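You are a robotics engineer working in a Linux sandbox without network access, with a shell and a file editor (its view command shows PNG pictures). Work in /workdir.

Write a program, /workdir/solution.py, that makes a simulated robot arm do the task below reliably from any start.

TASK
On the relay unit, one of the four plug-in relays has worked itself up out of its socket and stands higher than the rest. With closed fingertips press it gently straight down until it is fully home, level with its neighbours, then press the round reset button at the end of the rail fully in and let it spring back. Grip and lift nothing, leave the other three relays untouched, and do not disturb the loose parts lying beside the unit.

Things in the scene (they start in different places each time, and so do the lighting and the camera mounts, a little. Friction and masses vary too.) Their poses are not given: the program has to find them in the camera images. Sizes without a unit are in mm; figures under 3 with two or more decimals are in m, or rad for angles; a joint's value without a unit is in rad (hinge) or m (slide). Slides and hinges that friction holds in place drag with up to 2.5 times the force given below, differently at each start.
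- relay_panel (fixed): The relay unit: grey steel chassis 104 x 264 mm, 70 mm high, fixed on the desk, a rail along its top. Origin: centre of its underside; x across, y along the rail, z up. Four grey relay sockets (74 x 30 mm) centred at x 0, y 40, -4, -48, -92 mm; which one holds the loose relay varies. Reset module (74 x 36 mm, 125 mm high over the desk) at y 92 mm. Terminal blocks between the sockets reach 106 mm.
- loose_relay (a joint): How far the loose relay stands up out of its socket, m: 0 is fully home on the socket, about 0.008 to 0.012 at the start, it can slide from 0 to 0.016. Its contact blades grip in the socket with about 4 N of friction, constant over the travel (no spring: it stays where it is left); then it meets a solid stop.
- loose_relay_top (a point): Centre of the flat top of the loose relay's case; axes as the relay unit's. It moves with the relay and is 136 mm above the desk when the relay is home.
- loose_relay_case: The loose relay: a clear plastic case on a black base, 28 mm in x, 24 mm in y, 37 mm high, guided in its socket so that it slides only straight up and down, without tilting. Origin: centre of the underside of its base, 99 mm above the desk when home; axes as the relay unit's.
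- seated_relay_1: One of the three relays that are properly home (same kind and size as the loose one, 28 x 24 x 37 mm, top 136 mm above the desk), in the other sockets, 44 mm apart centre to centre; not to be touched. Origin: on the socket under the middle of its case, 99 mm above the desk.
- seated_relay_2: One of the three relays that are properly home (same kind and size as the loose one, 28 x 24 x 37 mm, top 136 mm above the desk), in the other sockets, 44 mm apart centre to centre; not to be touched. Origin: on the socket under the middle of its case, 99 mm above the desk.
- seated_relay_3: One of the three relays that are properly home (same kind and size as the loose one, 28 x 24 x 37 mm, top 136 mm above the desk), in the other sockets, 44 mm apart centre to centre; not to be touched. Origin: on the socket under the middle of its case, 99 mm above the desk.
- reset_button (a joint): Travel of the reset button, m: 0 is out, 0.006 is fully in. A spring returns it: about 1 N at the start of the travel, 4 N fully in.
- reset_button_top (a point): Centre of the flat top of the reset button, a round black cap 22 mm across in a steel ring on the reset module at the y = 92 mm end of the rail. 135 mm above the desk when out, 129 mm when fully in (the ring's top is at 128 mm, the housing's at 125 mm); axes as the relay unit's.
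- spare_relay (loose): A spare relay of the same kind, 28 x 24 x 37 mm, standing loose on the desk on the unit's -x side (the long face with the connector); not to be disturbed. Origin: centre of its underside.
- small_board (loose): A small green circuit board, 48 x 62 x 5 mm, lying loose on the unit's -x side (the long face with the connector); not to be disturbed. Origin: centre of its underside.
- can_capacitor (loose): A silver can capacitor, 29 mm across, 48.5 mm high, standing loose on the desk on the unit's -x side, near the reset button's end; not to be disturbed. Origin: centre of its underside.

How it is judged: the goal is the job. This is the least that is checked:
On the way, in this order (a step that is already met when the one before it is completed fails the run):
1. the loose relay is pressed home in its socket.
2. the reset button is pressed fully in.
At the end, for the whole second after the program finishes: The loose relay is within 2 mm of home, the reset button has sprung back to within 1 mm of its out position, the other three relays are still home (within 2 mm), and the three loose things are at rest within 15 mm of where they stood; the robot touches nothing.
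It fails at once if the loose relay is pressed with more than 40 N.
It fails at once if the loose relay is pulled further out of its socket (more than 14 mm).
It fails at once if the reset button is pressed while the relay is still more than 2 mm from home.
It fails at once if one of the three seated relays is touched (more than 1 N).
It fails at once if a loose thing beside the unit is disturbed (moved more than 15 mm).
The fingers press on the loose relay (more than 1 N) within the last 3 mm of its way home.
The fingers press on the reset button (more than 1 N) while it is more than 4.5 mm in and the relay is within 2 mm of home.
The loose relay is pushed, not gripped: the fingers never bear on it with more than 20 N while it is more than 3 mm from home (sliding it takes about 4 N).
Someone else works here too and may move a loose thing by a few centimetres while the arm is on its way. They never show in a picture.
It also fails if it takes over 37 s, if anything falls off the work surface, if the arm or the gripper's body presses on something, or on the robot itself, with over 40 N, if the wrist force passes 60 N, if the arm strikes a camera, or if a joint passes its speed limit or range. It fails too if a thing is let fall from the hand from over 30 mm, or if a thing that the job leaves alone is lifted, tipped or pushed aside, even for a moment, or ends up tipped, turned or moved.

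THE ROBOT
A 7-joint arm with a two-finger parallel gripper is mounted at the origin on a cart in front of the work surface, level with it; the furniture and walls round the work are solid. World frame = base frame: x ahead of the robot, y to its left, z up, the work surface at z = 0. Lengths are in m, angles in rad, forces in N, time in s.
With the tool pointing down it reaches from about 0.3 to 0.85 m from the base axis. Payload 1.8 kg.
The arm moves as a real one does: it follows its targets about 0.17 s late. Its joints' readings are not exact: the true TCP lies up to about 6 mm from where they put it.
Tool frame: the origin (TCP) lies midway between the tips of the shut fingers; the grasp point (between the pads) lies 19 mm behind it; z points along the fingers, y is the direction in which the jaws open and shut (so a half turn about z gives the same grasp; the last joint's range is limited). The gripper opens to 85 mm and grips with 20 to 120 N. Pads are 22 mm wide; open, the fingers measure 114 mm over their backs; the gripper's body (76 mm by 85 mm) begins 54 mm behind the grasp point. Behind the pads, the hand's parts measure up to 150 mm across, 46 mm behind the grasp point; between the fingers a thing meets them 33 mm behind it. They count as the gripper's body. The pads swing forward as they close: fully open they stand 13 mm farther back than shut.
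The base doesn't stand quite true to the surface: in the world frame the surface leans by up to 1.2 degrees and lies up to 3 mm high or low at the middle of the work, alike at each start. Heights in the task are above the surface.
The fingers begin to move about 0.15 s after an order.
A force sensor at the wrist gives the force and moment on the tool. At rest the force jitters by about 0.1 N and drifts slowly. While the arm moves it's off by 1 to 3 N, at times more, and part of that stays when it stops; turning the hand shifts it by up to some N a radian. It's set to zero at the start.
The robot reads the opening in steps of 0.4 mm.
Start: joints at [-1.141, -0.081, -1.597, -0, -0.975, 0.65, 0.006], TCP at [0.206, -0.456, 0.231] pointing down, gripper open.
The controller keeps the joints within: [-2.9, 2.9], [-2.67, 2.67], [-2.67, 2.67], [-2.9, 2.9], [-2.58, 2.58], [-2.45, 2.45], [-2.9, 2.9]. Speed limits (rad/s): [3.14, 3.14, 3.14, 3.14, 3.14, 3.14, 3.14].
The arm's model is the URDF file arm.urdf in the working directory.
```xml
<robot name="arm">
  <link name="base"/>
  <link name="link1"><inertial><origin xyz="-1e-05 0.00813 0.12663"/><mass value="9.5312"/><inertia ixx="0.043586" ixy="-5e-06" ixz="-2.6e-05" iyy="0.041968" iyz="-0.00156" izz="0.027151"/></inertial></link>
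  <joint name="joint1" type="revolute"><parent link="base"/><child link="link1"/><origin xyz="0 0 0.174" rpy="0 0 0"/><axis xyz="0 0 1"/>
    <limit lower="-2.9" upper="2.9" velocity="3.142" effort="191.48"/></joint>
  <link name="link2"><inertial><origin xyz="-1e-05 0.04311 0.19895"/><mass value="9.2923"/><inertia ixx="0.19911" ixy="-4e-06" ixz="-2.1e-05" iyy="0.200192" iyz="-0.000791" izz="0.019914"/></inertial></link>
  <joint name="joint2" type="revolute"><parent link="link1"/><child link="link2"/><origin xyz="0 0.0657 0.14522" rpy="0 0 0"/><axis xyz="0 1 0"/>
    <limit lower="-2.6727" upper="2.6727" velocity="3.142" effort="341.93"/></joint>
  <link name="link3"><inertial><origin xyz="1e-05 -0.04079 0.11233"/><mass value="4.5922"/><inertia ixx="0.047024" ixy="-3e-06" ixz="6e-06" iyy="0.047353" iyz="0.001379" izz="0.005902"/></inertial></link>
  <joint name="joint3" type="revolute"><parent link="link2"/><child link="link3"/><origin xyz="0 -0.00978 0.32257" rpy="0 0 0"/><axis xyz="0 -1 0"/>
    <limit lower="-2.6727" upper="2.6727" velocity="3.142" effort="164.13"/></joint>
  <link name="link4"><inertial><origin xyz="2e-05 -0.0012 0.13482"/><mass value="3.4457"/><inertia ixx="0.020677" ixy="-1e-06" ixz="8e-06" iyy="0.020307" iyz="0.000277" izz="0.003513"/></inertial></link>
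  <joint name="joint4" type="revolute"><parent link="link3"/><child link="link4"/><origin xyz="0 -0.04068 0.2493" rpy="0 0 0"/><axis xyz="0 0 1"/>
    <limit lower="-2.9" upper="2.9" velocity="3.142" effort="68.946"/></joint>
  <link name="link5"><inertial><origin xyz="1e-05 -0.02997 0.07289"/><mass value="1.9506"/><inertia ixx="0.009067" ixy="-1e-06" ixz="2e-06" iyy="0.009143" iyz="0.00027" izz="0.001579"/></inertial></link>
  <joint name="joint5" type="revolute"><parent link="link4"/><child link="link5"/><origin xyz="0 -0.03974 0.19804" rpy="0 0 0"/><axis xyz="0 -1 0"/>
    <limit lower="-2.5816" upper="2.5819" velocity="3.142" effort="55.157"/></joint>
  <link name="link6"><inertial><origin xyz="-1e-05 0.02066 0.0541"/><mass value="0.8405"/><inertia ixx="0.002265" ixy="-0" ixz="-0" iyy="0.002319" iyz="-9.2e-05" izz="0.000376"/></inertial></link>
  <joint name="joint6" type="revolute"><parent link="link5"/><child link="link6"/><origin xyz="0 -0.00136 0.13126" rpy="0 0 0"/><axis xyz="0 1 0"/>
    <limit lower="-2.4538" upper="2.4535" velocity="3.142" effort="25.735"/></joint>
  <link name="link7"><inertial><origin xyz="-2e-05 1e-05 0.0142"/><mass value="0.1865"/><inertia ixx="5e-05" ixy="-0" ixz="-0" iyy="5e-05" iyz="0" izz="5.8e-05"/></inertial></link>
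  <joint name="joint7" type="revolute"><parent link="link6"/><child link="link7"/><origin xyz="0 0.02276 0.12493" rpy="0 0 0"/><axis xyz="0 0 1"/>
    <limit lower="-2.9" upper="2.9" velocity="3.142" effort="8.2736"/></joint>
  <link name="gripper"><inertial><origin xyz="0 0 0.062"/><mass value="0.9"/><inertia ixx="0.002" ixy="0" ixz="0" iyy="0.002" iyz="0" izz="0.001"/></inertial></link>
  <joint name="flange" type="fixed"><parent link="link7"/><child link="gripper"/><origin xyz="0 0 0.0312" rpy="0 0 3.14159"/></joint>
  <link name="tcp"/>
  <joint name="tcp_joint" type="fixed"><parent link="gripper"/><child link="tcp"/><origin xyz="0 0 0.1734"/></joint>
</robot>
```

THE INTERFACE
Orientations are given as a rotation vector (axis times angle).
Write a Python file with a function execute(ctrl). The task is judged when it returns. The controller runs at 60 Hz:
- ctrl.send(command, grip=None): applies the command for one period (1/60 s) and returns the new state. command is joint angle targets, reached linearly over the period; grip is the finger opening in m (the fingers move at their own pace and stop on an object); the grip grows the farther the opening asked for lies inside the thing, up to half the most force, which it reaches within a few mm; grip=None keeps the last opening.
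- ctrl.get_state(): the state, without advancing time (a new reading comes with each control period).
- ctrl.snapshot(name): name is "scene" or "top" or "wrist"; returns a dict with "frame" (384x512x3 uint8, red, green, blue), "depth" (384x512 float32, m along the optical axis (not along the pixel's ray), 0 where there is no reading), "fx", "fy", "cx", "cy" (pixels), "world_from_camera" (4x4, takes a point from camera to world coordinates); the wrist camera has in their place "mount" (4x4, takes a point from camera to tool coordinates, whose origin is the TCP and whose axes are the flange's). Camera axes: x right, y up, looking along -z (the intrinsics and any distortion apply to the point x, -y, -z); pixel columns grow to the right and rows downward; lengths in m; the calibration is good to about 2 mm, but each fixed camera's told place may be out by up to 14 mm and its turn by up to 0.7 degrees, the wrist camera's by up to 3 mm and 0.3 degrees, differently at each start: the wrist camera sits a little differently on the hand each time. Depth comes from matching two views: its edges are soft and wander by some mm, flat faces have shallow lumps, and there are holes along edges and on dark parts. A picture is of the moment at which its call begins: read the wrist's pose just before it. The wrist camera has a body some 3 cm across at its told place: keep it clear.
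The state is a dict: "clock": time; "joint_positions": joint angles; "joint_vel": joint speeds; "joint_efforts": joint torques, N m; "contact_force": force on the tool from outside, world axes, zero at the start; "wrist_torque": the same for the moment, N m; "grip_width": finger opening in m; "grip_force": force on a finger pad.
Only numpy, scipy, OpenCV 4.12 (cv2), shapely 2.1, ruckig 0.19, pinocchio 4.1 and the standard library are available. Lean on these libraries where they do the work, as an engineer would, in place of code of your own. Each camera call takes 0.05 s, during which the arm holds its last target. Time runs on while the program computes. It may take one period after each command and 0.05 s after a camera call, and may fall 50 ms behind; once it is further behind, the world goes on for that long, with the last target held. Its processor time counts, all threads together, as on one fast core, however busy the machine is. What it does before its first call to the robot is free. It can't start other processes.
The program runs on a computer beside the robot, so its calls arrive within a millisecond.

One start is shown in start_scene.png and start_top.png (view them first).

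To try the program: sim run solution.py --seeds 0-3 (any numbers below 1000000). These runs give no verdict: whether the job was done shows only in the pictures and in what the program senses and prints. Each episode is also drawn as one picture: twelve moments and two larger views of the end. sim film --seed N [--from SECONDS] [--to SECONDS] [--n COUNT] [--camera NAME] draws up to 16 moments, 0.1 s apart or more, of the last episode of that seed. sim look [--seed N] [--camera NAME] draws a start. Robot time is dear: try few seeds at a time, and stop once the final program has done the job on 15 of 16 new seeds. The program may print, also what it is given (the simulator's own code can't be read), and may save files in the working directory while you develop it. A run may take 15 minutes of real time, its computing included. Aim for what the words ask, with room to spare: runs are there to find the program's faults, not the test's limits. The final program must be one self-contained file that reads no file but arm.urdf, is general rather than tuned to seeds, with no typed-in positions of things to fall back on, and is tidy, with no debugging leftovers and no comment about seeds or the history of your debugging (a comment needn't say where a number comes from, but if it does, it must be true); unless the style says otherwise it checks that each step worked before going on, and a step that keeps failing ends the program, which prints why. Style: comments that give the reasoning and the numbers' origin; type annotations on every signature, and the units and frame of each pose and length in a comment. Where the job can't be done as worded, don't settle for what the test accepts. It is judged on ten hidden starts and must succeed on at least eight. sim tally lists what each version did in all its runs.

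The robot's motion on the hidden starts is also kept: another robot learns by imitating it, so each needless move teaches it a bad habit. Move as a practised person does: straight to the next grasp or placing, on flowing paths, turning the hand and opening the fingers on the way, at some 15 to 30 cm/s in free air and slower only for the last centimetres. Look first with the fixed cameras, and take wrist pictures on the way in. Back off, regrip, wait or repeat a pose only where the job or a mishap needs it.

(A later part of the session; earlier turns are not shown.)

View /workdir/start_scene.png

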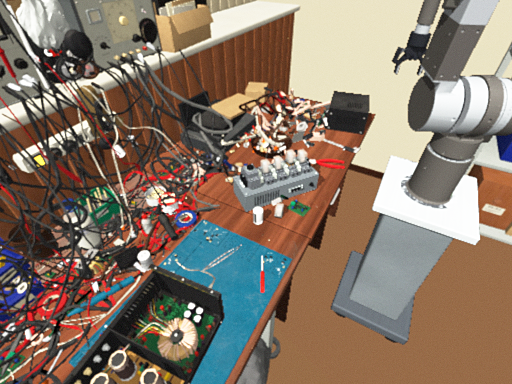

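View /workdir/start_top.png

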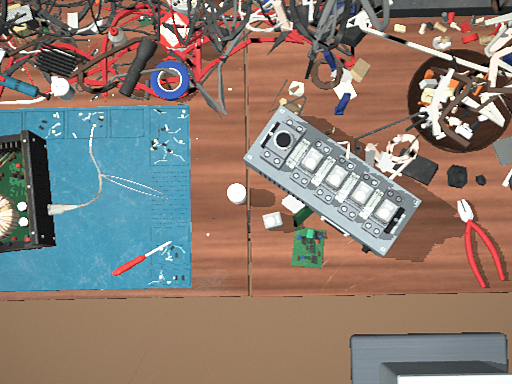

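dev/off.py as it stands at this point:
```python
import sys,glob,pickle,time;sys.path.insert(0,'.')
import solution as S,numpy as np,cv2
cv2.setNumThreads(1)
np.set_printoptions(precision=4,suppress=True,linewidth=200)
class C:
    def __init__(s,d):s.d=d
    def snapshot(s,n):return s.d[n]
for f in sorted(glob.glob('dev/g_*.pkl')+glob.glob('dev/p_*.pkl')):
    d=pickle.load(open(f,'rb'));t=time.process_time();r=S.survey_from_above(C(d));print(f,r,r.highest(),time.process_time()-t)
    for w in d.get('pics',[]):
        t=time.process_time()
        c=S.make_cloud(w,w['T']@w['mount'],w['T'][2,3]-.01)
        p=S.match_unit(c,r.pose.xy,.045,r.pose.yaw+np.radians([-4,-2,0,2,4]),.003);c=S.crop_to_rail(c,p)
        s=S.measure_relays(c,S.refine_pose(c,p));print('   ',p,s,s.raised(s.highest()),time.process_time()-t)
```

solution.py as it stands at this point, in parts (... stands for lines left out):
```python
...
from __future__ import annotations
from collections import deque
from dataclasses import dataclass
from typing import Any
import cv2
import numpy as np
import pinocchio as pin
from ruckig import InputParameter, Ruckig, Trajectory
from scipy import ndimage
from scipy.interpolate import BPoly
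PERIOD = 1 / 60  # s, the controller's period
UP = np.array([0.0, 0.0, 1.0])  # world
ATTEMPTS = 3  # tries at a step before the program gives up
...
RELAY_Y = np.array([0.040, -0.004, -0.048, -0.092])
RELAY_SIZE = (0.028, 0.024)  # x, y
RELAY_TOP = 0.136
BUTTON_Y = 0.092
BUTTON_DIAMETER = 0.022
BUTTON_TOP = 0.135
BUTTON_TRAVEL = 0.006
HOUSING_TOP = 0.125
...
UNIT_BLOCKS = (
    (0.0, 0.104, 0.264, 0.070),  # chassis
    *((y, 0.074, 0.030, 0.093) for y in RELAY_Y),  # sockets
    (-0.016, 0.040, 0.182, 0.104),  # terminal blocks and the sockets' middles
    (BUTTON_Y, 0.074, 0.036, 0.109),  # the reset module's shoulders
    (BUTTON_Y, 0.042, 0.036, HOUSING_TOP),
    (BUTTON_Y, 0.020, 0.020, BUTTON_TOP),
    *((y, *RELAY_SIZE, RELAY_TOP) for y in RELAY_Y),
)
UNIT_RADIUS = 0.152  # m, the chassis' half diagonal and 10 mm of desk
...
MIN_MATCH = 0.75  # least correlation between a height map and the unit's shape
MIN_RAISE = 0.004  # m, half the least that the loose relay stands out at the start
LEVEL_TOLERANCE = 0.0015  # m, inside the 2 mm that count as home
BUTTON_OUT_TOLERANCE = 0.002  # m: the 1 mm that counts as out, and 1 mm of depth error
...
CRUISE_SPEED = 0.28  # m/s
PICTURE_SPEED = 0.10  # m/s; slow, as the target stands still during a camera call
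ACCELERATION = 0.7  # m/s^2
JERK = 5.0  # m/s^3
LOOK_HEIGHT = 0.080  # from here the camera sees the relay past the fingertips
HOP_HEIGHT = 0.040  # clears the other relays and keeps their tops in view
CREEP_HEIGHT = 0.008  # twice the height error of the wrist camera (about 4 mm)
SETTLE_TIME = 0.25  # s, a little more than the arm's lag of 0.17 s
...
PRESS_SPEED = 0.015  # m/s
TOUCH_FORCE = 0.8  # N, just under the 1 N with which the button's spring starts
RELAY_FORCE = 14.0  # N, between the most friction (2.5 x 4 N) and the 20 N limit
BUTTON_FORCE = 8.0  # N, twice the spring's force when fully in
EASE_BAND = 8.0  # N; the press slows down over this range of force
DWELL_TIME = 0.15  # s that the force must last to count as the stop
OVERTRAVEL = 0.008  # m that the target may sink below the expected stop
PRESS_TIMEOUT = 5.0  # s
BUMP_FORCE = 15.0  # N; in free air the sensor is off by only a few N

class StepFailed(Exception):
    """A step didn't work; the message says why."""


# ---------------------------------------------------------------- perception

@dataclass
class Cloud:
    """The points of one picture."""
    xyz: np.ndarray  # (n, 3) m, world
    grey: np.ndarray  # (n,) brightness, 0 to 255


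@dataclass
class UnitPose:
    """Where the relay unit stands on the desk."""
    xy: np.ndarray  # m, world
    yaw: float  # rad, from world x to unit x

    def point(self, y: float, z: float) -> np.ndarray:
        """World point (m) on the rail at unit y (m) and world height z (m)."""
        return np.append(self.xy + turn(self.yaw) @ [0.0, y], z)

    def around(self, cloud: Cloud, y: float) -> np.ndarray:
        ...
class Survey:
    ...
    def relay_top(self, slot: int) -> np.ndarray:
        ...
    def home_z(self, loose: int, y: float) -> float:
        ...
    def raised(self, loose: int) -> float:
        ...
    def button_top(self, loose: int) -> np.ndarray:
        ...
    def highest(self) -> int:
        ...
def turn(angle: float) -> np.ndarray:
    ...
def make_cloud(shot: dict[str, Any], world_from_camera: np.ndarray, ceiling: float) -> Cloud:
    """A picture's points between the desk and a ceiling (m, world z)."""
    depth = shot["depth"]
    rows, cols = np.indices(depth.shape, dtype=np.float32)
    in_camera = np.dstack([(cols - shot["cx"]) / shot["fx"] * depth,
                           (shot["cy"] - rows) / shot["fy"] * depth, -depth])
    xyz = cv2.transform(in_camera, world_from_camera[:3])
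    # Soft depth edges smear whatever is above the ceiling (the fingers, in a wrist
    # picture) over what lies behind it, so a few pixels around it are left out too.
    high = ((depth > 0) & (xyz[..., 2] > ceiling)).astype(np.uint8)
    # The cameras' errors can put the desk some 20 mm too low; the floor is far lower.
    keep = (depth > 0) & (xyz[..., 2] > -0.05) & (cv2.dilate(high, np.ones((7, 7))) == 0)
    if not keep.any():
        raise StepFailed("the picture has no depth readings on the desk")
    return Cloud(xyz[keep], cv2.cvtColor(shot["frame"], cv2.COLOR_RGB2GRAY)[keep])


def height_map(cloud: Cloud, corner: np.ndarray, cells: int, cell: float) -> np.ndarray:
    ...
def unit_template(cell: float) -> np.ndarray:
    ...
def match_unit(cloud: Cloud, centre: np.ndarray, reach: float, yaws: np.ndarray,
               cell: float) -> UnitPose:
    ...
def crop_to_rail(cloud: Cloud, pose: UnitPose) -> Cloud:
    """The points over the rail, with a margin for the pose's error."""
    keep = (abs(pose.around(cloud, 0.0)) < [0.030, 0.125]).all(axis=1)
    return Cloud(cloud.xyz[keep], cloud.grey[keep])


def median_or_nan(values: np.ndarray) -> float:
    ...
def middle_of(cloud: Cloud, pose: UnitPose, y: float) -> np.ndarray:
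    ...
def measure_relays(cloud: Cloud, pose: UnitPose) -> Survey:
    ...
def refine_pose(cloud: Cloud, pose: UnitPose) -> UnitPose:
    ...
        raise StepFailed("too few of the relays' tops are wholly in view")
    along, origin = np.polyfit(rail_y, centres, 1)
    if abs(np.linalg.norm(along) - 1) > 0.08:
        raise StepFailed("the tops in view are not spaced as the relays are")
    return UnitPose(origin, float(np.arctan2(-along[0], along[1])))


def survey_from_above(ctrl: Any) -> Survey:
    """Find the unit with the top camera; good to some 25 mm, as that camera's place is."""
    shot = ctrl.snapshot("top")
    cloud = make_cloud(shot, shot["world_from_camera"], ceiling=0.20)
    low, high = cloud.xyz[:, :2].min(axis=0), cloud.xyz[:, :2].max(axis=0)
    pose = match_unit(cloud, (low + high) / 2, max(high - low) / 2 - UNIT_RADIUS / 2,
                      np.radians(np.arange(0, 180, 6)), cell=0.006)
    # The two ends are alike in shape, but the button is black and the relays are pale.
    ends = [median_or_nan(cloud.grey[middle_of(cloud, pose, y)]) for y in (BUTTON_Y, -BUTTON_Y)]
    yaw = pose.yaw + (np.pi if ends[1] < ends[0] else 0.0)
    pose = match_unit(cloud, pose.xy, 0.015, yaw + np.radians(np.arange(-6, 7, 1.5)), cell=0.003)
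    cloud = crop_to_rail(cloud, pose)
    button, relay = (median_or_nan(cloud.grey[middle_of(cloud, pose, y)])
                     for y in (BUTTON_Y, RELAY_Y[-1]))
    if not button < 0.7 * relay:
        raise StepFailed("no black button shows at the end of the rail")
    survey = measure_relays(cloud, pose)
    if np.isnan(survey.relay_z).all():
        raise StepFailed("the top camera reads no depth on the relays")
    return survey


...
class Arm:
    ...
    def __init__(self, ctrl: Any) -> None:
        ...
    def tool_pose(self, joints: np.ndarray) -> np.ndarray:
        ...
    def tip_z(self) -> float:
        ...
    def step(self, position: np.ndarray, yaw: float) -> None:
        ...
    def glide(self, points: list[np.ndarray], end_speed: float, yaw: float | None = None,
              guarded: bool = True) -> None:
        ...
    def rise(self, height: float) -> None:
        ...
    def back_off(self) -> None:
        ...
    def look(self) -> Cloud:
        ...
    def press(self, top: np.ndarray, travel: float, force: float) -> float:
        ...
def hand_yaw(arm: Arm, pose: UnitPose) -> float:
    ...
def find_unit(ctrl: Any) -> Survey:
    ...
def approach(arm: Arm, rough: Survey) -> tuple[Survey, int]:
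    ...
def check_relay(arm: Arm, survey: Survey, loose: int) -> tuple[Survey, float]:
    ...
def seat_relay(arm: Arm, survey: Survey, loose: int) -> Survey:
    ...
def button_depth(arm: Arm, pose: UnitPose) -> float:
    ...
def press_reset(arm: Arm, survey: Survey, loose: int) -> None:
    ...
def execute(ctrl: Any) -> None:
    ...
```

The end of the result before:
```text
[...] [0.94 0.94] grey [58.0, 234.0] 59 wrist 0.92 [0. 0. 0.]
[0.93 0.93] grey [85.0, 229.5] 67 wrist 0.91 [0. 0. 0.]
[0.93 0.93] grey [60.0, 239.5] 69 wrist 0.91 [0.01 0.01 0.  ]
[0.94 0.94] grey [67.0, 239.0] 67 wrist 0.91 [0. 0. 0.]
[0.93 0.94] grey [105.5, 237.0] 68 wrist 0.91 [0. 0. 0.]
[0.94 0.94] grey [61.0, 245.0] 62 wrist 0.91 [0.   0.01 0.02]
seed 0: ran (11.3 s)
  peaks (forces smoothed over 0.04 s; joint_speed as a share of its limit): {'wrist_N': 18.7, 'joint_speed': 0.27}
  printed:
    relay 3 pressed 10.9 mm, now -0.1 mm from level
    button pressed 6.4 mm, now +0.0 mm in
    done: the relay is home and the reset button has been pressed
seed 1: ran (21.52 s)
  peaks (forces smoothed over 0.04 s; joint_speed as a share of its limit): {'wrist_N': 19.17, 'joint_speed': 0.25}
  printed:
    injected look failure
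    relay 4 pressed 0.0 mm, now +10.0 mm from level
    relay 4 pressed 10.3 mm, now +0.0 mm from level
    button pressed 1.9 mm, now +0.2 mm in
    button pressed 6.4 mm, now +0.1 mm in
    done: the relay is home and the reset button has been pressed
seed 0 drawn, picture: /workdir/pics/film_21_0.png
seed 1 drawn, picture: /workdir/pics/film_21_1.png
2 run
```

```bash
cd /workdir; cat > dev/ends.py <<'E'
import sys,pickle,glob,numpy as np,cv2;sys.path[:0]=['dev','.']
import solution as S
class C:
    def __init__(s,d):s.d=d
    def snapshot(s,n):return s.d
for f in sorted(glob.glob('dev/r_*.pkl')):
    log,pics=pickle.load(open(f,'rb'));top=pics[0][2];r=S.survey_from_above(C(top))
    c=S.make_cloud(top,top['world_from_camera'],.2)
    low, high = c.xyz[:, :2].min(axis=0), c.xyz[:, :2].max(axis=0)
    p=S.match_unit(c,(low + high) / 2, max(high - low) / 2 - S.UNIT_RADIUS / 2,np.radians(np.arange(0, 180, 6)), cell=0.006)
    o=[]
    for y in(-.092,.092):
        d=abs(p.around(c,y));o.append(np.median(c.xyz[(d[:,0]>.018)&(d[:,0]<.033)&(d[:,1]<.012),2]))
    print(round(np.degrees(p.yaw-r.pose.yaw)),np.round((p.xy-r.pose.xy)*1e3),round((o[0]-o[1])*1e3,1))
E
python3 dev/ends.py
```

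```text
-178 [ 0. -3.] 13.9
-180 [ 0. -3.] 16.9
-178 [-3.  0.] 14.2
-178 [-3.  0.] 20.6
-178 [-3.  0.] 17.6
-178 [0. 3.] 18.1
-177 [0. 0.] 15.9
-177 [0. 0.] 19.1
-183 [-3. -3.] 18.3
-180 [-3.  0.] 17.5
```

```bash
cd /workdir; python3 - <<'E'
s=open('solution.py').read()
def rep(a,b):
    global s
    assert s.count(a)==1,a
    s=s.replace(a,b)
rep('''@dataclass
class Cloud:
    """The points of one picture."""
    xyz: np.ndarray  # (n, 3) m, world
    grey: np.ndarray  # (n,) brightness, 0 to 255
''','''Cloud = np.ndarray  # the points of one picture; (n, 3) m, world
''')
rep('Cloud(xyz[keep], cv2.cvtColor(shot["frame"], cv2.COLOR_RGB2GRAY)[keep])','xyz[keep]')
rep('''    keep = (abs(pose.around(cloud, 0.0)) < [0.030, 0.125]).all(axis=1)
    return Cloud(cloud.xyz[keep], cloud.grey[keep])''','''    return cloud[(abs(pose.around(cloud, 0.0)) < [0.030, 0.125]).all(axis=1)]''')
a=s.index("    # The two ends are alike");b=s.index("    if np.isnan(survey.relay_z).all()")
s=s[:a]+'''    # The match hardly tells the ends apart, but the reset module's shoulders stand
    # 16 mm above the socket at the other end.
    step = shoulder_z(cloud, pose, BUTTON_Y) - shoulder_z(cloud, pose, -BUTTON_Y)
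    if not abs(step) > 0.005:
        raise StepFailed("neither end of the rail shows the reset module")
    yaw = pose.yaw + (np.pi if step < 0 else 0.0)
    pose = match_unit(cloud, pose.xy, 0.015, yaw + np.radians(np.arange(-6, 7, 1.5)), cell=0.003)
    survey = measure_relays(crop_to_rail(cloud, pose), pose)
'''+s[b:]
rep('''def survey_from_above''','''def shoulder_z(cloud: Cloud, pose: UnitPose, y: float) -> float:
    """World height (m) of the outer parts of the socket or module at unit y (m)."""
    across, along = abs(pose.around(cloud, y)).T
    return median_or_nan(cloud[(across > 0.018) & (across < 0.033) & (along < 0.012), 2])


def survey_from_above''')
s=s.replace("cloud.xyz","cloud")
rep('''    """A picture's points between the desk and a ceiling (m, world z)."""''','''    """A picture's points between the desk and a ceiling (m, world z), given the camera's
    pose (4x4, m)."""''')
open('solution.py','w').write(s)
E
python3 dev/off.py | grep pkl; sim run solution.py --seeds 100-115 | grep -v -e drawn -e printed; cat solution.py
```

```text
dev/g_298791.pkl Survey(pose=UnitPose(xy=array([0.5119, 0.3285]), yaw=5.026548245743669), relay_z=array([0.1332, 0.1236, 0.1238, 0.1271])) 0 0.09184610500000012
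dev/g_311353.pkl Survey(pose=UnitPose(xy=array([0.4764, 0.2787]), yaw=5.000368306963754), relay_z=array([0.1395, 0.1489, 0.1397, 0.1375])) 1 0.0772048460000001
dev/g_317945.pkl Survey(pose=UnitPose(xy=array([0.4658, 0.2638]), yaw=5.602506898901797), relay_z=array([0.1198, 0.1242, 0.1204, 0.1341])) 3 0.07503026000000013
dev/g_321753.pkl Survey(pose=UnitPose(xy=array([0.4952, 0.306 ]), yaw=4.974188368183839), relay_z=array([0.1242, 0.1328, 0.1192, 0.1193])) 1 0.07931610300000003
dev/g_325650.pkl Survey(pose=UnitPose(xy=array([0.4532, 0.2583]), yaw=5.3930673886624785), relay_z=array([0.1386, 0.1424, 0.1473, 0.1391])) 2 0.077446562
dev/g_328098.pkl Survey(pose=UnitPose(xy=array([0.4949, 0.2743]), yaw=4.9218284906240095), relay_z=array([0.1393, 0.1393, 0.1478, 0.1369])) 2 0.0807817529999999
dev/p_311353.pkl Survey(pose=UnitPose(xy=array([0.4761, 0.2812]), yaw=5.000368306963754), relay_z=array([0.1403, 0.1478, 0.1399, 0.139 ])) 1 0.08376421900000008
dev/p_317945.pkl Survey(pose=UnitPose(xy=array([0.4658, 0.2619]), yaw=5.602506898901797), relay_z=array([0.1194, 0.1236, 0.1194, 0.1327])) 3 0.08241499399999985
dev/p_328098.pkl Survey(pose=UnitPose(xy=array([0.4944, 0.2724]), yaw=4.9218284906240095), relay_z=array([0.1393, 0.1382, 0.1481, 0.1373])) 2 0.08370435699999978
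seed 100: ran (10.93 s)
  peaks (forces smoothed over 0.04 s; joint_speed as a share of its limit): {'wrist_N': 18.63, 'joint_speed': 0.29}
    relay 3 pressed 9.9 mm, now -0.1 mm from level
    button pressed 6.1 mm, now +0.0 mm in
    done: the relay is home and the reset button has been pressed
seed 101: ran (10.75 s)
  peaks (forces smoothed over 0.04 s; joint_speed as a share of its limit): {'wrist_N': 18.73, 'joint_speed': 0.25}
    relay 3 pressed 8.5 mm, now +0.0 mm from level
    button pressed 6.0 mm, now +0.4 mm in
    done: the relay is home and the reset button has been pressed
seed 102: ran (10.83 s)
  peaks (forces smoothed over 0.04 s; joint_speed as a share of its limit): {'wrist_N': 18.8, 'joint_speed': 0.29}
    relay 4 pressed 10.9 mm, now +0.0 mm from level
    button pressed 6.5 mm, now +0.1 mm in
    done: the relay is home and the reset button has been pressed
seed 103: ran (11.02 s)
  peaks (forces smoothed over 0.04 s; joint_speed as a share of its limit): {'wrist_N': 18.98, 'joint_speed': 0.27}
    relay 4 pressed 11.6 mm, now +0.0 mm from level
    button pressed 6.4 mm, now +0.0 mm in
    done: the relay is home and the reset button has been pressed
seed 104: ran (10.68 s)
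  peaks (forces smoothed over 0.04 s; joint_speed as a share of its limit): {'wrist_N': 19.73, 'joint_speed': 0.29}
    relay 4 pressed 9.4 mm, now +0.0 mm from level
    button pressed 6.2 mm, now +0.1 mm in
    done: the relay is home and the reset button has been pressed
seed 105: ran (10.88 s)
  peaks (forces smoothed over 0.04 s; joint_speed as a share of its limit): {'wrist_N': 19.51, 'joint_speed': 0.28}
    relay 3 pressed 11.6 mm, now -0.0 mm from level
    button pressed 6.0 mm, now -0.1 mm in
    done: the relay is home and the reset button has been pressed
seed 106: ran (10.8 s)
  peaks (forces smoothed over 0.04 s; joint_speed as a share of its limit): {'wrist_N': 19.11, 'joint_speed': 0.26}
    relay 4 pressed 10.0 mm, now -0.1 mm from level
    button pressed 5.7 mm, now +0.1 mm in
    done: the relay is home and the reset button has been pressed
seed 107: ran (10.58 s)
  peaks (forces smoothed over 0.04 s; joint_speed as a share of its limit): {'wrist_N': 18.68, 'joint_speed': 0.26}
    relay 3 pressed 10.3 mm, now -0.2 mm from level
    button pressed 5.6 mm, now -0.1 mm in
    done: the relay is home and the reset button has been pressed
seed 108: ran (10.43 s)
  peaks (forces smoothed over 0.04 s; joint_speed as a share of its limit): {'wrist_N': 18.31, 'joint_speed': 0.25}
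    relay 2 pressed 8.7 mm, now -0.1 mm from level
    button pressed 6.4 mm, now +0.0 mm in
    done: the relay is home and the reset button has been pressed
seed 109: ran (10.62 s)
  peaks (forces smoothed over 0.04 s; joint_speed as a share of its limit): {'wrist_N': 17.86, 'joint_speed': 0.24}
    relay 1 pressed 11.2 mm, now -0.4 mm from level
    button pressed 6.0 mm, now -0.0 mm in
    done: the relay is home and the reset button has been pressed
seed 110: ran (10.98 s)
  peaks (forces smoothed over 0.04 s; joint_speed as a share of its limit): {'wrist_N': 18.94, 'joint_speed': 0.26}
    relay 3 pressed 10.3 mm, now -0.1 mm from level
    button pressed 5.9 mm, now -0.2 mm in
    done: the relay is home and the reset button has been pressed
seed 111: ran (11.13 s)
  peaks (forces smoothed over 0.04 s; joint_speed as a share of its limit): {'wrist_N': 17.58, 'joint_speed': 0.26}
    relay 2 pressed 11.8 mm, now -0.1 mm from level
    button pressed 5.7 mm, now +0.2 mm in
    done: the relay is home and the reset button has been pressed
seed 112: ran (11.12 s)
  peaks (forces smoothed over 0.04 s; joint_speed as a share of its limit): {'wrist_N': 18.42, 'joint_speed': 0.3}
    relay 2 pressed 9.2 mm, now +0.0 mm from level
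    button pressed 5.6 mm, now +0.1 mm in
    done: the relay is home and the reset button has been pressed
seed 113: ran (10.78 s)
  peaks (forces smoothed over 0.04 s; joint_speed as a share of its limit): {'wrist_N': 20.02, 'joint_speed': 0.28}
    relay 4 pressed 12.2 mm, now -0.2 mm from level
    button pressed 5.9 mm, now -0.0 mm in
    done: the relay is home and the reset button has been pressed
seed 114: ran (10.38 s)
  peaks (forces smoothed over 0.04 s; joint_speed as a share of its limit): {'wrist_N': 19.16, 'joint_speed': 0.27}
    relay 4 pressed 10.1 mm, now +0.2 mm from level
    button pressed 5.6 mm, now +0.1 mm in
    done: the relay is home and the reset button has been pressed
seed 115: ran (10.73 s, 0.05 s of it while the program computed)
  peaks (forces smoothed over 0.04 s; joint_speed as a share of its limit): {'wrist_N': 18.02, 'joint_speed': 0.26}
    relay 2 pressed 11.2 mm, now -0.1 mm from level
    button pressed 5.7 mm, now +0.1 mm in
    done: the relay is home and the reset button has been pressed
16 run
"""Press the raised plug-in relay home, then press the reset button.

The top camera finds the relay unit and the hand sets off for the highest relay,
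shutting its fingers on the way. A wrist picture taken as the hand curves down
gives the final aim: that camera rides on the hand, so the arm's own position
error (up to 6 mm) cancels. Both presses end on force, not on position. Wrist
pictures taken on the way to the button and after it check the two presses.

Units are m, rad, N and s throughout. Frames:
  world: the robot's base; x ahead, y left, z up.
  unit:  the relay unit; centre of its underside, x across, y along the rail, z up.
  tool:  origin between the shut fingertips, z along the fingers.
"""
from __future__ import annotations

from collections import deque
from dataclasses import dataclass
from typing import Any

import cv2
import numpy as np
import pinocchio as pin
from ruckig import InputParameter, Ruckig, Trajectory
from scipy import ndimage
from scipy.interpolate import BPoly

PERIOD = 1 / 60  # s, the controller's period
UP = np.array([0.0, 0.0, 1.0])  # world
ATTEMPTS = 3  # tries at a step before the program gives up

# The unit's dimensions, from the task description (m, unit frame).
RELAY_Y = np.array([0.040, -0.004, -0.048, -0.092])
RELAY_SIZE = (0.028, 0.024)  # x, y
RELAY_TOP = 0.136
BUTTON_Y = 0.092
BUTTON_DIAMETER = 0.022
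BUTTON_TOP = 0.135
BUTTON_TRAVEL = 0.006
HOUSING_TOP = 0.125

# The unit seen from above, as blocks: (centre y, size x, size y, top z), m, unit
# frame. Numbers that the task doesn't give were read off wrist depth pictures.
UNIT_BLOCKS = (
    (0.0, 0.104, 0.264, 0.070),  # chassis
    *((y, 0.074, 0.030, 0.093) for y in RELAY_Y),  # sockets
    (-0.016, 0.040, 0.182, 0.104),  # terminal blocks and the sockets' middles
    (BUTTON_Y, 0.074, 0.036, 0.109),  # the reset module's shoulders
    (BUTTON_Y, 0.042, 0.036, HOUSING_TOP),
    (BUTTON_Y, 0.020, 0.020, BUTTON_TOP),
    *((y, *RELAY_SIZE, RELAY_TOP) for y in RELAY_Y),
)
UNIT_RADIUS = 0.152  # m, the chassis' half diagonal and 10 mm of desk

# Perception.
MIN_MATCH = 0.75  # least correlation between a height map and the unit's shape
MIN_RAISE = 0.004  # m, half the least that the loose relay stands out at the start
LEVEL_TOLERANCE = 0.0015  # m, inside the 2 mm that count as home
BUTTON_OUT_TOLERANCE = 0.002  # m: the 1 mm that counts as out, and 1 mm of depth error

# Motion. Heights are of the fingertips over a relay's or the button's top (m).
CRUISE_SPEED = 0.28  # m/s
PICTURE_SPEED = 0.10  # m/s; slow, as the target stands still during a camera call
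ACCELERATION = 0.7  # m/s^2
JERK = 5.0  # m/s^3
LOOK_HEIGHT = 0.080  # from here the camera sees the relay past the fingertips
HOP_HEIGHT = 0.040  # clears the other relays and keeps their tops in view
CREEP_HEIGHT = 0.008  # twice the height error of the wrist camera (about 4 mm)
SETTLE_TIME = 0.25  # s, a little more than the arm's lag of 0.17 s

# Pressing.
PRESS_SPEED = 0.015  # m/s
TOUCH_FORCE = 0.8  # N, just under the 1 N with which the button's spring starts
RELAY_FORCE = 14.0  # N, between the most friction (2.5 x 4 N) and the 20 N limit
BUTTON_FORCE = 8.0  # N, twice the spring's force when fully in
EASE_BAND = 8.0  # N; the press slows down over this range of force
DWELL_TIME = 0.15  # s that the force must last to count as the stop
OVERTRAVEL = 0.008  # m that the target may sink below the expected stop
PRESS_TIMEOUT = 5.0  # s
BUMP_FORCE = 15.0  # N; in free air the sensor is off by only a few N


class StepFailed(Exception):
    """A step didn't work; the message says why."""


# ---------------------------------------------------------------- perception

Cloud = np.ndarray  # the points of one picture; (n, 3) m, world


@dataclass
class UnitPose:
    """Where the relay unit stands on the desk."""
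    xy: np.ndarray  # m, world
    yaw: float  # rad, from world x to unit x

    def point(self, y: float, z: float) -> np.ndarray:
        """World point (m) on the rail at unit y (m) and world height z (m)."""
        return np.append(self.xy + turn(self.yaw) @ [0.0, y], z)

    def around(self, cloud: Cloud, y: float) -> np.ndarray:
        """The cloud's (n, 2) offsets from the rail point at unit y; m, unit axes."""
        return (cloud[:, :2] - self.point(y, 0.0)[:2]) @ turn(self.yaw)


@dataclass
class Survey:
    """What one picture shows of the unit."""
    pose: UnitPose
    relay_z: np.ndarray  # (4,) m, world: the relays' tops, NaN where unseen

    def relay_top(self, slot: int) -> np.ndarray:
        """Centre of a relay's top; m, world."""
        return self.pose.point(RELAY_Y[slot], self.relay_z[slot])

    def home_z(self, loose: int, y: float) -> float:
        """World height (m) at unit y (m) of the line through the seated relays' tops.

        It is a sloping line because the desk leans by up to 1.2 degrees.
        """
        seated = np.isfinite(self.relay_z) & (np.arange(len(RELAY_Y)) != loose)
        if seated.sum() < 2:
            raise StepFailed("too few seated relays are in view")
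        return float(np.polyval(np.polyfit(RELAY_Y[seated], self.relay_z[seated], 1), y))

    def raised(self, loose: int) -> float:
        """How far (m) the loose relay stands above the others."""
        if np.isnan(self.relay_z[loose]):
            raise StepFailed("the loose relay is not in view")
        return float(self.relay_z[loose] - self.home_z(loose, RELAY_Y[loose]))

    def button_top(self, loose: int) -> np.ndarray:
        """Centre of the button's top when it is out; m, world."""
        return self.pose.point(BUTTON_Y, self.home_z(loose, BUTTON_Y) + BUTTON_TOP - RELAY_TOP)

    def highest(self) -> int:
        """Slot of the highest relay; the lean makes at most 3 mm, the raise 8 or more."""
        return int(np.argmax(np.nan_to_num(self.relay_z, nan=-np.inf)))


def turn(angle: float) -> np.ndarray:
    """2x2 rotation by an angle (rad)."""
    cos, sin = np.cos(angle), np.sin(angle)
    return np.array([[cos, -sin], [sin, cos]])


def make_cloud(shot: dict[str, Any], world_from_camera: np.ndarray, ceiling: float) -> Cloud:
    """A picture's points between the desk and a ceiling (m, world z), given the camera's
    pose (4x4, m)."""
    depth = shot["depth"]
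    rows, cols = np.indices(depth.shape, dtype=np.float32)
    in_camera = np.dstack([(cols - shot["cx"]) / shot["fx"] * depth,
                           (shot["cy"] - rows) / shot["fy"] * depth, -depth])
    xyz = cv2.transform(in_camera, world_from_camera[:3])
    # Soft depth edges smear whatever is above the ceiling (the fingers, in a wrist
    # picture) over what lies behind it, so a few pixels around it are left out too.
    high = ((depth > 0) & (xyz[..., 2] > ceiling)).astype(np.uint8)
    # The cameras' errors can put the desk some 20 mm too low; the floor is far lower.
    keep = (depth > 0) & (xyz[..., 2] > -0.05) & (cv2.dilate(high, np.ones((7, 7))) == 0)
    if not keep.any():
        raise StepFailed("the picture has no depth readings on the desk")
    return xyz[keep]


def height_map(cloud: Cloud, corner: np.ndarray, cells: int, cell: float) -> np.ndarray:
    """Mean world z (m) on a square grid that starts at corner (m, world xy)."""
    index = np.floor((cloud[:, :2] - corner) / cell).astype(int)
    inside = ((index >= 0) & (index < cells)).all(axis=1)
    flat = index[inside] @ [cells, 1]
    count = np.bincount(flat, minlength=cells**2).reshape(cells, cells)
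    total = np.bincount(flat, cloud[inside, 2], cells**2).reshape(cells, cells)
    # Holes and hidden places take the height of the nearest cell that was seen.
    nearest = ndimage.distance_transform_edt(count == 0, return_distances=False,
                                             return_indices=True)
    return (total / np.maximum(count, 1))[tuple(nearest)].astype(np.float32)


def unit_template(cell: float) -> np.ndarray:
    """Height map (m) of the unit at yaw 0, blurred as the depth pictures' edges are."""
    half = round(UNIT_RADIUS / cell)
    x, y = np.mgrid[-half:half + 1, -half:half + 1] * cell
    heights = np.zeros(x.shape, np.float32)
    for centre_y, size_x, size_y, top in UNIT_BLOCKS:
        heights[(abs(x) < size_x / 2) & (abs(y - centre_y) < size_y / 2)] = top
    return cv2.GaussianBlur(heights, (0, 0), 1.0)


def match_unit(cloud: Cloud, centre: np.ndarray, reach: float, yaws: np.ndarray,
               cell: float) -> UnitPose:
    """The pose that fits the unit's shape best, among the yaws (rad) and within reach (m)
    of centre (m, world xy), to one grid cell (m)."""
    template = unit_template(cell)
    half, shifts = len(template) // 2, round(reach / cell)
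    heights = height_map(cloud, centre - (half + shifts + 0.5) * cell,
< truncated lines 285-326 >
        top_z = median_or_nan(cloud[middle_of(cloud, pose, y), 2])
        # The window takes in the whole face but not the next relay, 32 mm along the rail.
        window = (abs(offsets) < [0.028, 0.020]).all(axis=1)
        face = offsets[window & (abs(cloud[:, 2] - top_z) < 0.003)]
        if len(face) == 0:
            continue
        # Percentiles ignore stray points and span about 95% of a face. A face that is
        # partly hidden would give a wrong centre; its size tells.
        low, high = np.percentile(face, [2, 98], axis=0)
        if (abs(high - low - 0.95 * np.array(size)) < 0.004).all():
            rail_y.append(y)
            centres.append(pose.point(y, 0.0)[:2] + turn(pose.yaw) @ (low + high) / 2)
    if len(rail_y) < 2:
        raise StepFailed("too few of the relays' tops are wholly in view")
    along, origin = np.polyfit(rail_y, centres, 1)
    if abs(np.linalg.norm(along) - 1) > 0.08:
        raise StepFailed("the tops in view are not spaced as the relays are")
    return UnitPose(origin, float(np.arctan2(-along[0], along[1])))


def shoulder_z(cloud: Cloud, pose: UnitPose, y: float) -> float:
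    """World height (m) of the outer parts of the socket or module at unit y (m)."""
    across, along = abs(pose.around(cloud, y)).T
    return median_or_nan(cloud[(across > 0.018) & (across < 0.033) & (along < 0.012), 2])


def survey_from_above(ctrl: Any) -> Survey:
    """Find the unit with the top camera; good to some 25 mm, as that camera's place is."""
    shot = ctrl.snapshot("top")
    cloud = make_cloud(shot, shot["world_from_camera"], ceiling=0.20)
    low, high = cloud[:, :2].min(axis=0), cloud[:, :2].max(axis=0)
    pose = match_unit(cloud, (low + high) / 2, max(high - low) / 2 - UNIT_RADIUS / 2,
                      np.radians(np.arange(0, 180, 6)), cell=0.006)
    # The match hardly tells the ends apart, but the reset module's shoulders stand
    # 16 mm above the socket at the other end.
    step = shoulder_z(cloud, pose, BUTTON_Y) - shoulder_z(cloud, pose, -BUTTON_Y)
    if not abs(step) > 0.005:
        raise StepFailed("neither end of the rail shows the reset module")
    yaw = pose.yaw + (np.pi if step < 0 else 0.0)
    pose = match_unit(cloud, pose.xy, 0.015, yaw + np.radians(np.arange(-6, 7, 1.5)), cell=0.003)
    survey = measure_relays(crop_to_rail(cloud, pose), pose)
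    if np.isnan(survey.relay_z).all():
        raise StepFailed("the top camera reads no depth on the relays")
    return survey


# -------------------------------------------------------------------- motion

class Arm:
    """Moves the shut fingertips along smooth paths, pointing straight down."""

    def __init__(self, ctrl: Any) -> None:
        self.model = pin.buildModelFromUrdf("arm.urdf")
        self.data = self.model.createData()
        self.tcp = self.model.getFrameId("tcp")
        self.ctrl = ctrl
        self.state = ctrl.get_state()
        # The commanded motion, which the arm follows about 0.17 s late.
        self.joints = np.array(self.state["joint_positions"])  # rad
        start = self.tool_pose(self.joints)
        self.position = start[:3, 3]  # m, world
        self.velocity = np.zeros(3)  # m/s, world
        self.yaw = float(np.arctan2(start[1, 0], start[0, 0]))  # rad, world x to tool x

    def tool_pose(self, joints: np.ndarray) -> np.ndarray:
        """World-from-tool transform (4x4, m) at the given joint angles (rad)."""
        pin.framesForwardKinematics(self.model, self.data, joints)
        return self.data.oMf[self.tcp].homogeneous.copy()

    def tip_z(self) -> float:
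        """Height of the fingertips by the joints' readings; m, world."""
        return float(self.tool_pose(self.state["joint_positions"])[2, 3])

    def step(self, position: np.ndarray, yaw: float) -> None:
        """Command a fingertip position (m, world) and hand yaw (rad) for one period."""
        rotation = pin.rpy.rpyToMatrix(np.pi, 0.0, yaw)
        joints = self.joints
        for _ in range(2):  # Newton steps; two do, as the last target is a few mm away
            pose = self.tool_pose(joints)
            error = np.r_[position - pose[:3, 3], pin.log3(rotation @ pose[:3, :3].T)]
            jacobian = pin.computeFrameJacobian(self.model, self.data, joints, self.tcp,
                                                pin.LOCAL_WORLD_ALIGNED)
            joints = joints + np.linalg.lstsq(jacobian, error, rcond=None)[0]
        if ((abs(joints) > self.model.upperPositionLimit - 0.05).any()
                or (abs(joints - self.joints) > 0.8 * self.model.velocityLimit * PERIOD).any()):
            raise StepFailed("the path would take a joint too near its range or speed limit")
        self.velocity = (position - self.position) / PERIOD
        self.joints, self.position, self.yaw = joints, position, yaw
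        self.state = self.ctrl.send(joints, 0.0)

    def glide(self, points: list[np.ndarray], end_speed: float, yaw: float | None = None,
              guarded: bool = True) -> None:
        """Follow the Bezier curve from here through the control points (m, world), arriving
        at end_speed (m/s) and turned to yaw (rad). If guarded, a bump ends the move."""
        speed = float(np.linalg.norm(self.velocity))
        # A first control point 0.2 s ahead lets the curve leave along the present motion.
        controls = np.array([self.position, self.position + 0.2 * self.velocity, *points])
        curve = BPoly(controls[:, None, :], [0.0, 1.0])
        knots = np.linspace(0.0, 1.0, 400)
        arc = np.r_[0.0, np.cumsum(np.linalg.norm(np.diff(curve(knots), axis=0), axis=1))]

        limits, profile = InputParameter(1), Trajectory(1)
        limits.current_velocity, limits.target_velocity = [speed], [end_speed]
        limits.target_position = [arc[-1]]
        limits.max_velocity, limits.max_acceleration = [CRUISE_SPEED], [ACCELERATION]
        limits.max_jerk = [JERK]
        Ruckig(1).calculate(limits, profile)

        start_yaw = self.yaw
        yaw_change = 0.0 if yaw is None else yaw - start_yaw
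        for time in np.linspace(0.0, profile.duration, round(profile.duration / PERIOD) + 1)[1:]:
            travelled = profile.at_time(time)[0][0]
            share = travelled / arc[-1]
            self.step(curve(np.interp(travelled, arc, knots)),
                      start_yaw + yaw_change * share**2 * (3 - 2 * share))
            if guarded and np.linalg.norm(self.state["contact_force"]) > BUMP_FORCE:
                self.back_off()
                raise StepFailed("the hand bumped into something")

    def rise(self, height: float) -> None:
        """Go straight up to a world height (m) and let the arm catch up."""
        self.glide([np.append(self.position[:2], height)], 0.0, guarded=False)
        for _ in range(round(SETTLE_TIME / PERIOD)):
            self.step(self.position, self.yaw)

    def back_off(self) -> None:
        """Drop the lead that the target has over the arm, and lift 30 mm clear."""
        self.joints = np.array(self.state["joint_positions"])
        self.position, self.velocity = self.tool_pose(self.joints)[:3, 3], np.zeros(3)
        self.rise(self.position[2] + 0.03)

    def look(self) -> Cloud:
        """Take a wrist picture; what is level with the fingertips or higher is left out."""
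        tool = self.tool_pose(self.ctrl.get_state()["joint_positions"])
        shot = self.ctrl.snapshot("wrist")
        return make_cloud(shot, tool @ shot["mount"], ceiling=tool[2, 3] - 0.010)

    def press(self, top: np.ndarray, travel: float, force: float) -> float:
        """Come down on a face centred at top (m, world) that gives way by travel (m), and
        push until it resists with force (N). Returns how far it gave way (m), or 0 if
        no stop was met."""
        start = top + CREEP_HEIGHT * UP
        drop = self.position[2] - start[2]
        self.glide([start + 0.6 * drop * UP, start + 0.3 * drop * UP, start], PRESS_SPEED)

        readings: deque[float] = deque(maxlen=12)  # N, upward force while still in the air
        readings.append(self.state["contact_force"][2])
        touch_z, held = self.tip_z(), 0.0  # m, world: where the force began; s at full force
        for _ in range(round(PRESS_TIMEOUT / PERIOD)):
            reading, tip_z = self.state["contact_force"][2], self.tip_z()
            load = reading - np.median(readings)
            # The sensor's offset changes with motion, so it is taken just before contact.
            if tip_z > top[2] + CREEP_HEIGHT / 2:
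                readings.append(reading)
            if load < TOUCH_FORCE:
                touch_z = tip_z
            held = held + PERIOD if load > force else 0.0
            if held >= DWELL_TIME:
                break
            if self.position[2] < top[2] - travel - OVERTRAVEL:
                break
            # Aiming a little above the force wanted makes the press reach it briskly.
            speed = PRESS_SPEED * np.clip((force + 1.0 - load) / EASE_BAND, -1.0, 1.0)
            self.step(self.position - speed * PERIOD * UP, self.yaw)
        self.velocity = np.zeros(3)
        return touch_z - self.tip_z() if held >= DWELL_TIME else 0.0


# ------------------------------------------------------------------- the job

def hand_yaw(arm: Arm, pose: UnitPose) -> float:
    """Hand yaw (rad, world) that puts the wrist camera beside the rail, seeing all of it.

    Of the two such yaws this is the one nearer the present yaw, if the last joint can do it.
    """
    yaw = arm.yaw + (pose.yaw - arm.yaw + np.pi / 2) % np.pi - np.pi / 2
    # With the tool pointing down, the last joint's angle is about bearing minus yaw.
    last_joint = np.arctan2(pose.xy[1], pose.xy[0]) - yaw
    return float(yaw + np.pi * np.sign(last_joint) if abs(last_joint) > 2.6 else yaw)


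def find_unit(ctrl: Any) -> Survey:
    """Survey the unit from above, taking another picture if one won't do."""
    for _ in range(ATTEMPTS):
        try:
            return survey_from_above(ctrl)
        except StepFailed as error:
            reason = error
    raise StepFailed(f"the relay unit was not found: {reason}")


def approach(arm: Arm, rough: Survey) -> tuple[Survey, int]:
    """Sweep over to the unit and survey it closely; also returns the loose relay's slot."""
    # The task's height for the relays is better than the top camera's (some 15 mm out).
    viewpoint = rough.pose.point(RELAY_Y[rough.highest()], RELAY_TOP + LOOK_HEIGHT)
    # The curve stays about as high as its ends, some 80 mm over the things on the desk,
    # and bends down over the relay.
    bend = viewpoint + 0.04 * UP
    arm.glide([arm.position + 0.6 * (bend - arm.position), bend + 0.15 * (arm.position - bend),
               bend, viewpoint], PICTURE_SPEED, hand_yaw(arm, rough.pose))
    for attempt in range(ATTEMPTS):
        if attempt > 0:  # higher up, the fingers hide less and more of the rail is in view
            arm.rise(viewpoint[2] + 0.03 * attempt)
        try:
            cloud = arm.look()
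            pose = match_unit(cloud, rough.pose.xy, 0.045,
                              rough.pose.yaw + np.radians([-4, -2, 0, 2, 4]), cell=0.003)
            cloud = crop_to_rail(cloud, pose)
            # The match may be some mm out and clip the faces; the second fit sees them whole.
            survey = measure_relays(cloud, refine_pose(cloud, refine_pose(cloud, pose)))
            loose = survey.highest()
            if survey.raised(loose) < MIN_RAISE:
                raise StepFailed("none of the relays in view stands out")
            return survey, loose
        except StepFailed as error:
            reason = error
    raise StepFailed(f"the loose relay was not found: {reason}")


def check_relay(arm: Arm, survey: Survey, loose: int) -> tuple[Survey, float]:
    """Survey the rail again; also returns how far (m) the loose relay still stands out."""
    for attempt in range(ATTEMPTS):
        if attempt > 0:
            arm.rise(arm.position[2] + 0.03)
        try:
            cloud = crop_to_rail(arm.look(), survey.pose)
            fresh = measure_relays(cloud, refine_pose(cloud, survey.pose))
            return fresh, fresh.raised(loose)
        except StepFailed as error:
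            reason = error
    raise StepFailed(f"the pressed relay could not be checked: {reason}")


def seat_relay(arm: Arm, survey: Survey, loose: int) -> Survey:
    """Press the loose relay home. Ends half way through the hop to the button, where a
    picture must show the relay level before the button may be touched."""
    raised = survey.raised(loose)
    for _ in range(ATTEMPTS):
        moved = arm.press(survey.relay_top(loose), raised, RELAY_FORCE)
        lifted = np.append(arm.position[:2], survey.home_z(loose, RELAY_Y[loose]) + HOP_HEIGHT)
        apex = (lifted + survey.button_top(loose) + HOP_HEIGHT * UP) / 2
        arm.glide([(arm.position + lifted) / 2, lifted, apex], PICTURE_SPEED, guarded=False)
        survey, raised = check_relay(arm, survey, loose)
        print(f"relay {loose + 1} pressed {moved * 1e3:.1f} mm, "
              f"now {raised * 1e3:+.1f} mm from level")
        if raised < LEVEL_TOLERANCE:
            return survey
    raise StepFailed("the relay does not go home, so the button was left alone")


def button_depth(arm: Arm, pose: UnitPose) -> float:
    """How far in (m) the button stands, by its height over its housing; NaN if unseen."""
    cloud = crop_to_rail(arm.look(), pose)
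    offsets = pose.around(cloud, BUTTON_Y)
    # The housing's top shows outside the steel ring, in the corners of its 42 x 36 mm.
    housing = (abs(offsets) < [0.019, 0.016]).all(axis=1) & (np.hypot(*offsets.T) > 0.016)
    height = (median_or_nan(cloud[middle_of(cloud, pose, BUTTON_Y), 2])
              - median_or_nan(cloud[housing, 2]))
    return BUTTON_TOP - HOUSING_TOP - height


def press_reset(arm: Arm, survey: Survey, loose: int) -> None:
    """Press the button to its stop, lift clear and see that it springs back."""
    top = survey.button_top(loose)
    for _ in range(ATTEMPTS):
        moved = arm.press(top, BUTTON_TRAVEL, BUTTON_FORCE)
        arm.rise(top[2] + HOP_HEIGHT + 0.010)
        depth = button_depth(arm, survey.pose)
        print(f"button pressed {moved * 1e3:.1f} mm, now {depth * 1e3:+.1f} mm in")
        # An offset of 0.5 N in the force hides up to 1 mm of the travel against the spring.
        if moved > BUTTON_TRAVEL - 0.0015 and depth < BUTTON_OUT_TOLERANCE:
            return
    raise StepFailed("the button was not seen to go fully in and spring back")


def execute(ctrl: Any) -> None:
    """Do the job, or stop and print why it can't be done."""
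    arm = Arm(ctrl)
    try:
        survey, loose = approach(arm, find_unit(ctrl))
        survey = seat_relay(arm, survey, loose)
        press_reset(arm, survey, loose)
    except StepFailed as error:
        print(f"stopped: {error}")
    else:
        print("done: the relay is home and the reset button has been pressed")
```

```bash
cd /workdir; sim tally; ls -t pics | head -20; python3 - <<'E'
import cv2,glob,numpy as np
fs=sorted(glob.glob('pics/film_*_1[01][0-9].png'))
ims=[cv2.resize(cv2.imread(f)[675:,:600],(480,360)) for f in fs][:16];print(len(ims))
ims+=[np.zeros_like(ims[0])]*(-len(ims)%4)
cv2.imwrite('dev/a.png',np.vstack([np.hstack(ims[i:i+4]) for i in range(0,len(ims),4)]))
E
```

View /workdir/dev/a.png

```text
version 1, dev/grab.py: 6 runs, on seeds 0-5; peak wrist force 1 N, highest fall 0 mm, largest shift of a thing to be left alone 0 mm
version 2, dev/probe.py: 3 runs, on seeds 0-2; peak wrist force 1 N, highest fall 0 mm, largest shift of a thing to be left alone 0 mm
version 3, dev/logged.py: 2 runs, on seeds 0-1; peak wrist force 19 N, highest fall 0 mm, largest shift of a thing to be left alone 0 mm
version 4, dev/logged.py: 8 runs, on seeds 2-9; peak wrist force 20 N, highest fall 0 mm, largest shift of a thing to be left alone 0 mm
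version 5, dev/fault.py: 2 runs, on seeds 0-1; peak wrist force 19 N, highest fall 0 mm, largest shift of a thing to be left alone 0 mm
version 6, solution.py as it stands: 16 runs, on seeds 100-115; peak wrist force 20 N, highest fall 0 mm, largest shift of a thing to be left alone 0 mm
film_37_115.png
film_37_114.png
film_37_113.png
film_37_112.png
film_37_111.png
film_37_110.png
film_37_109.png
film_37_108.png
film_37_107.png
film_37_106.png
film_37_105.png
film_37_104.png
film_37_103.png
film_37_102.png
film_37_101.png
film_37_100.png
film_21_1.png
film_21_0.png
film_19_9.png
film_19_8.png
16
```

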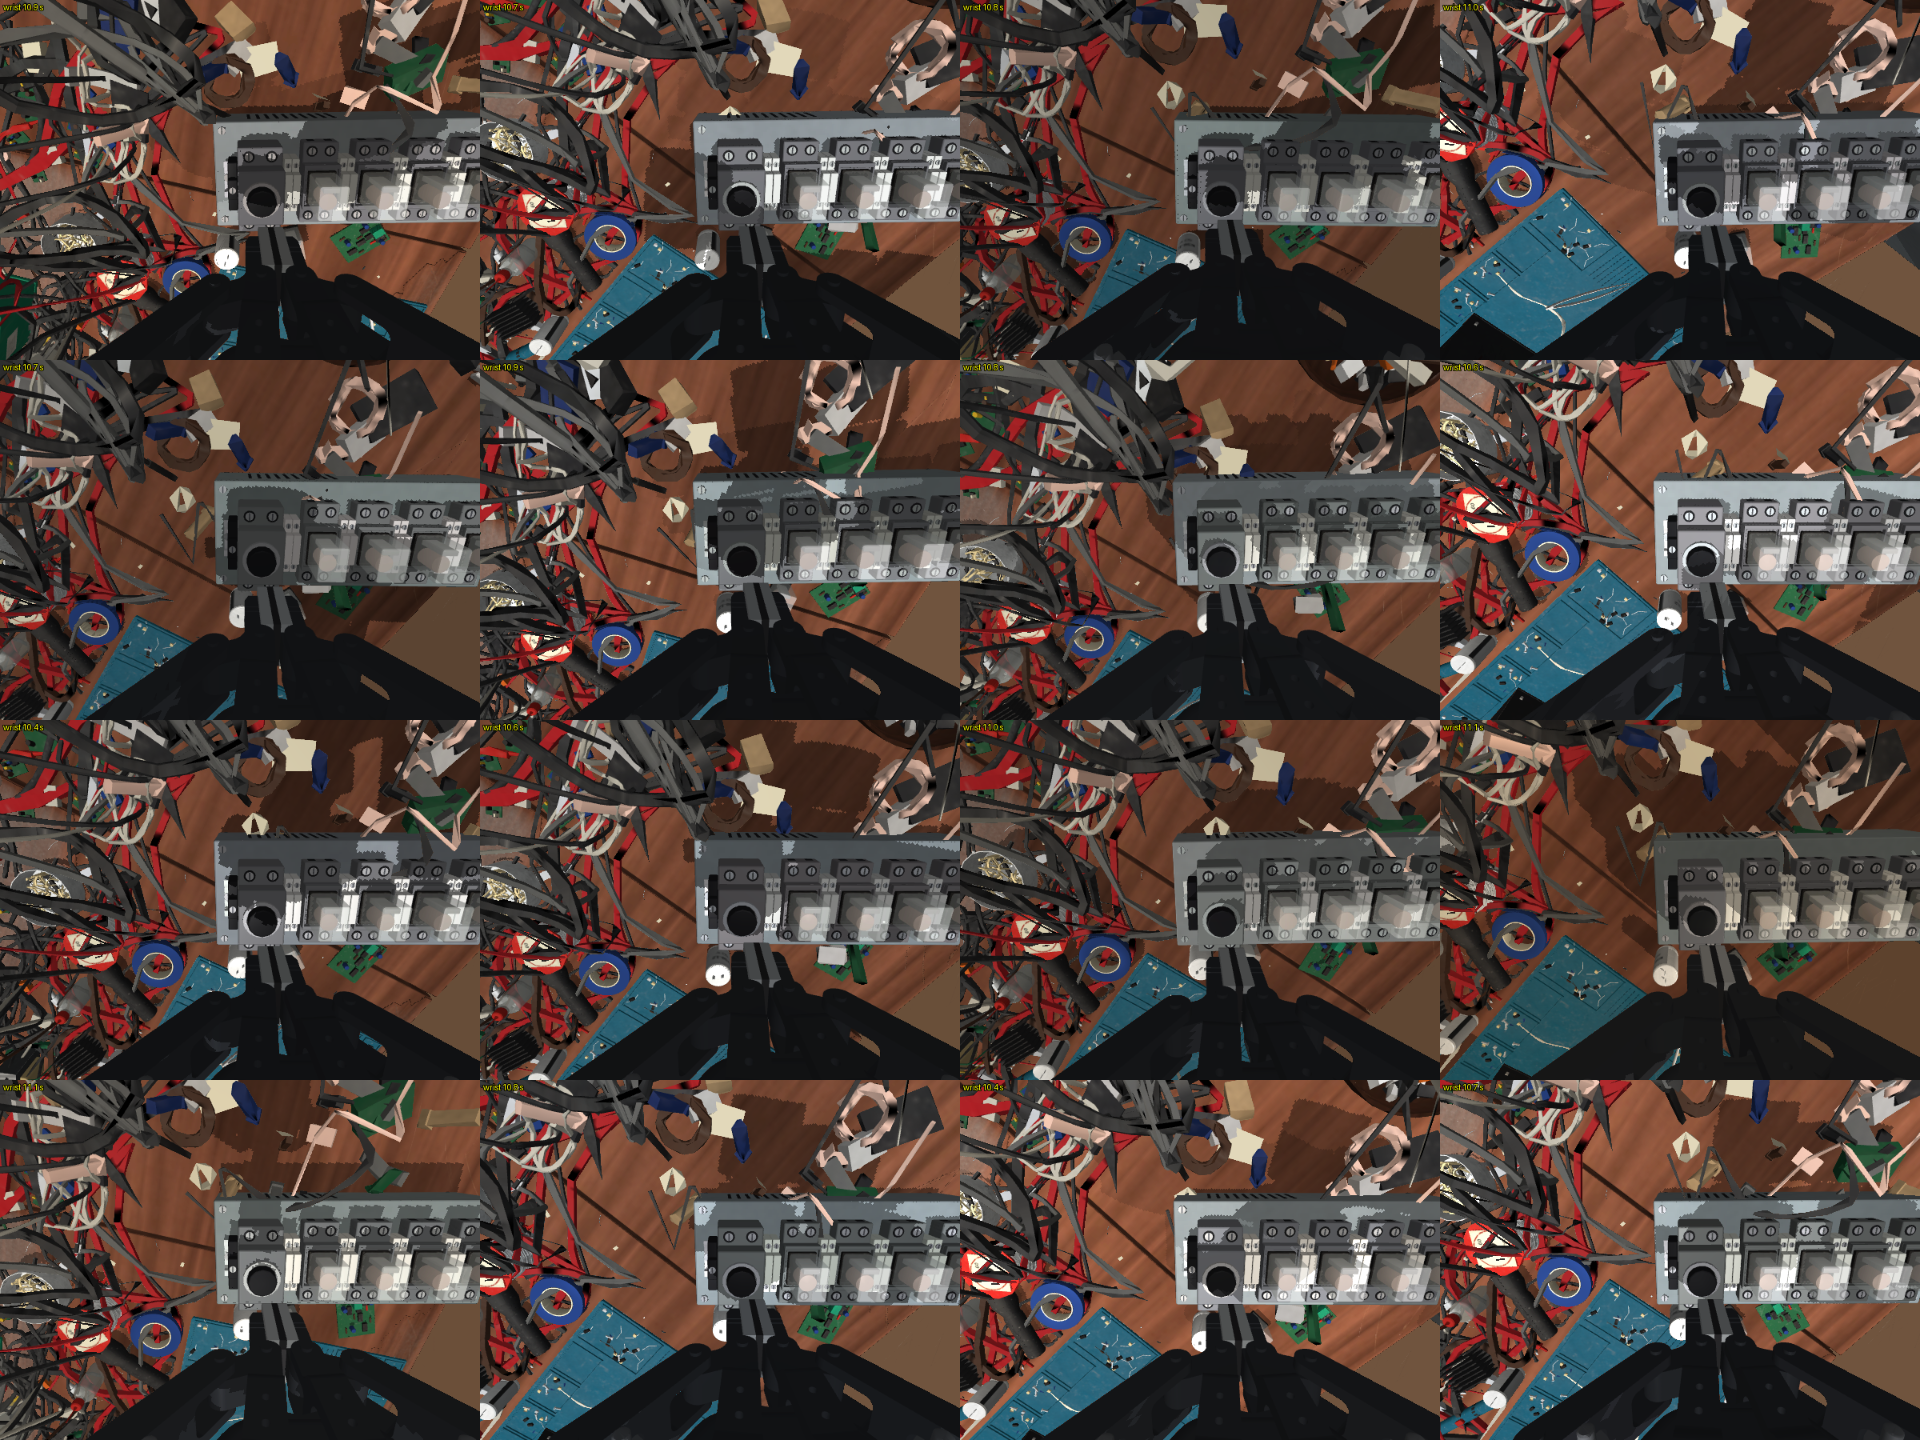

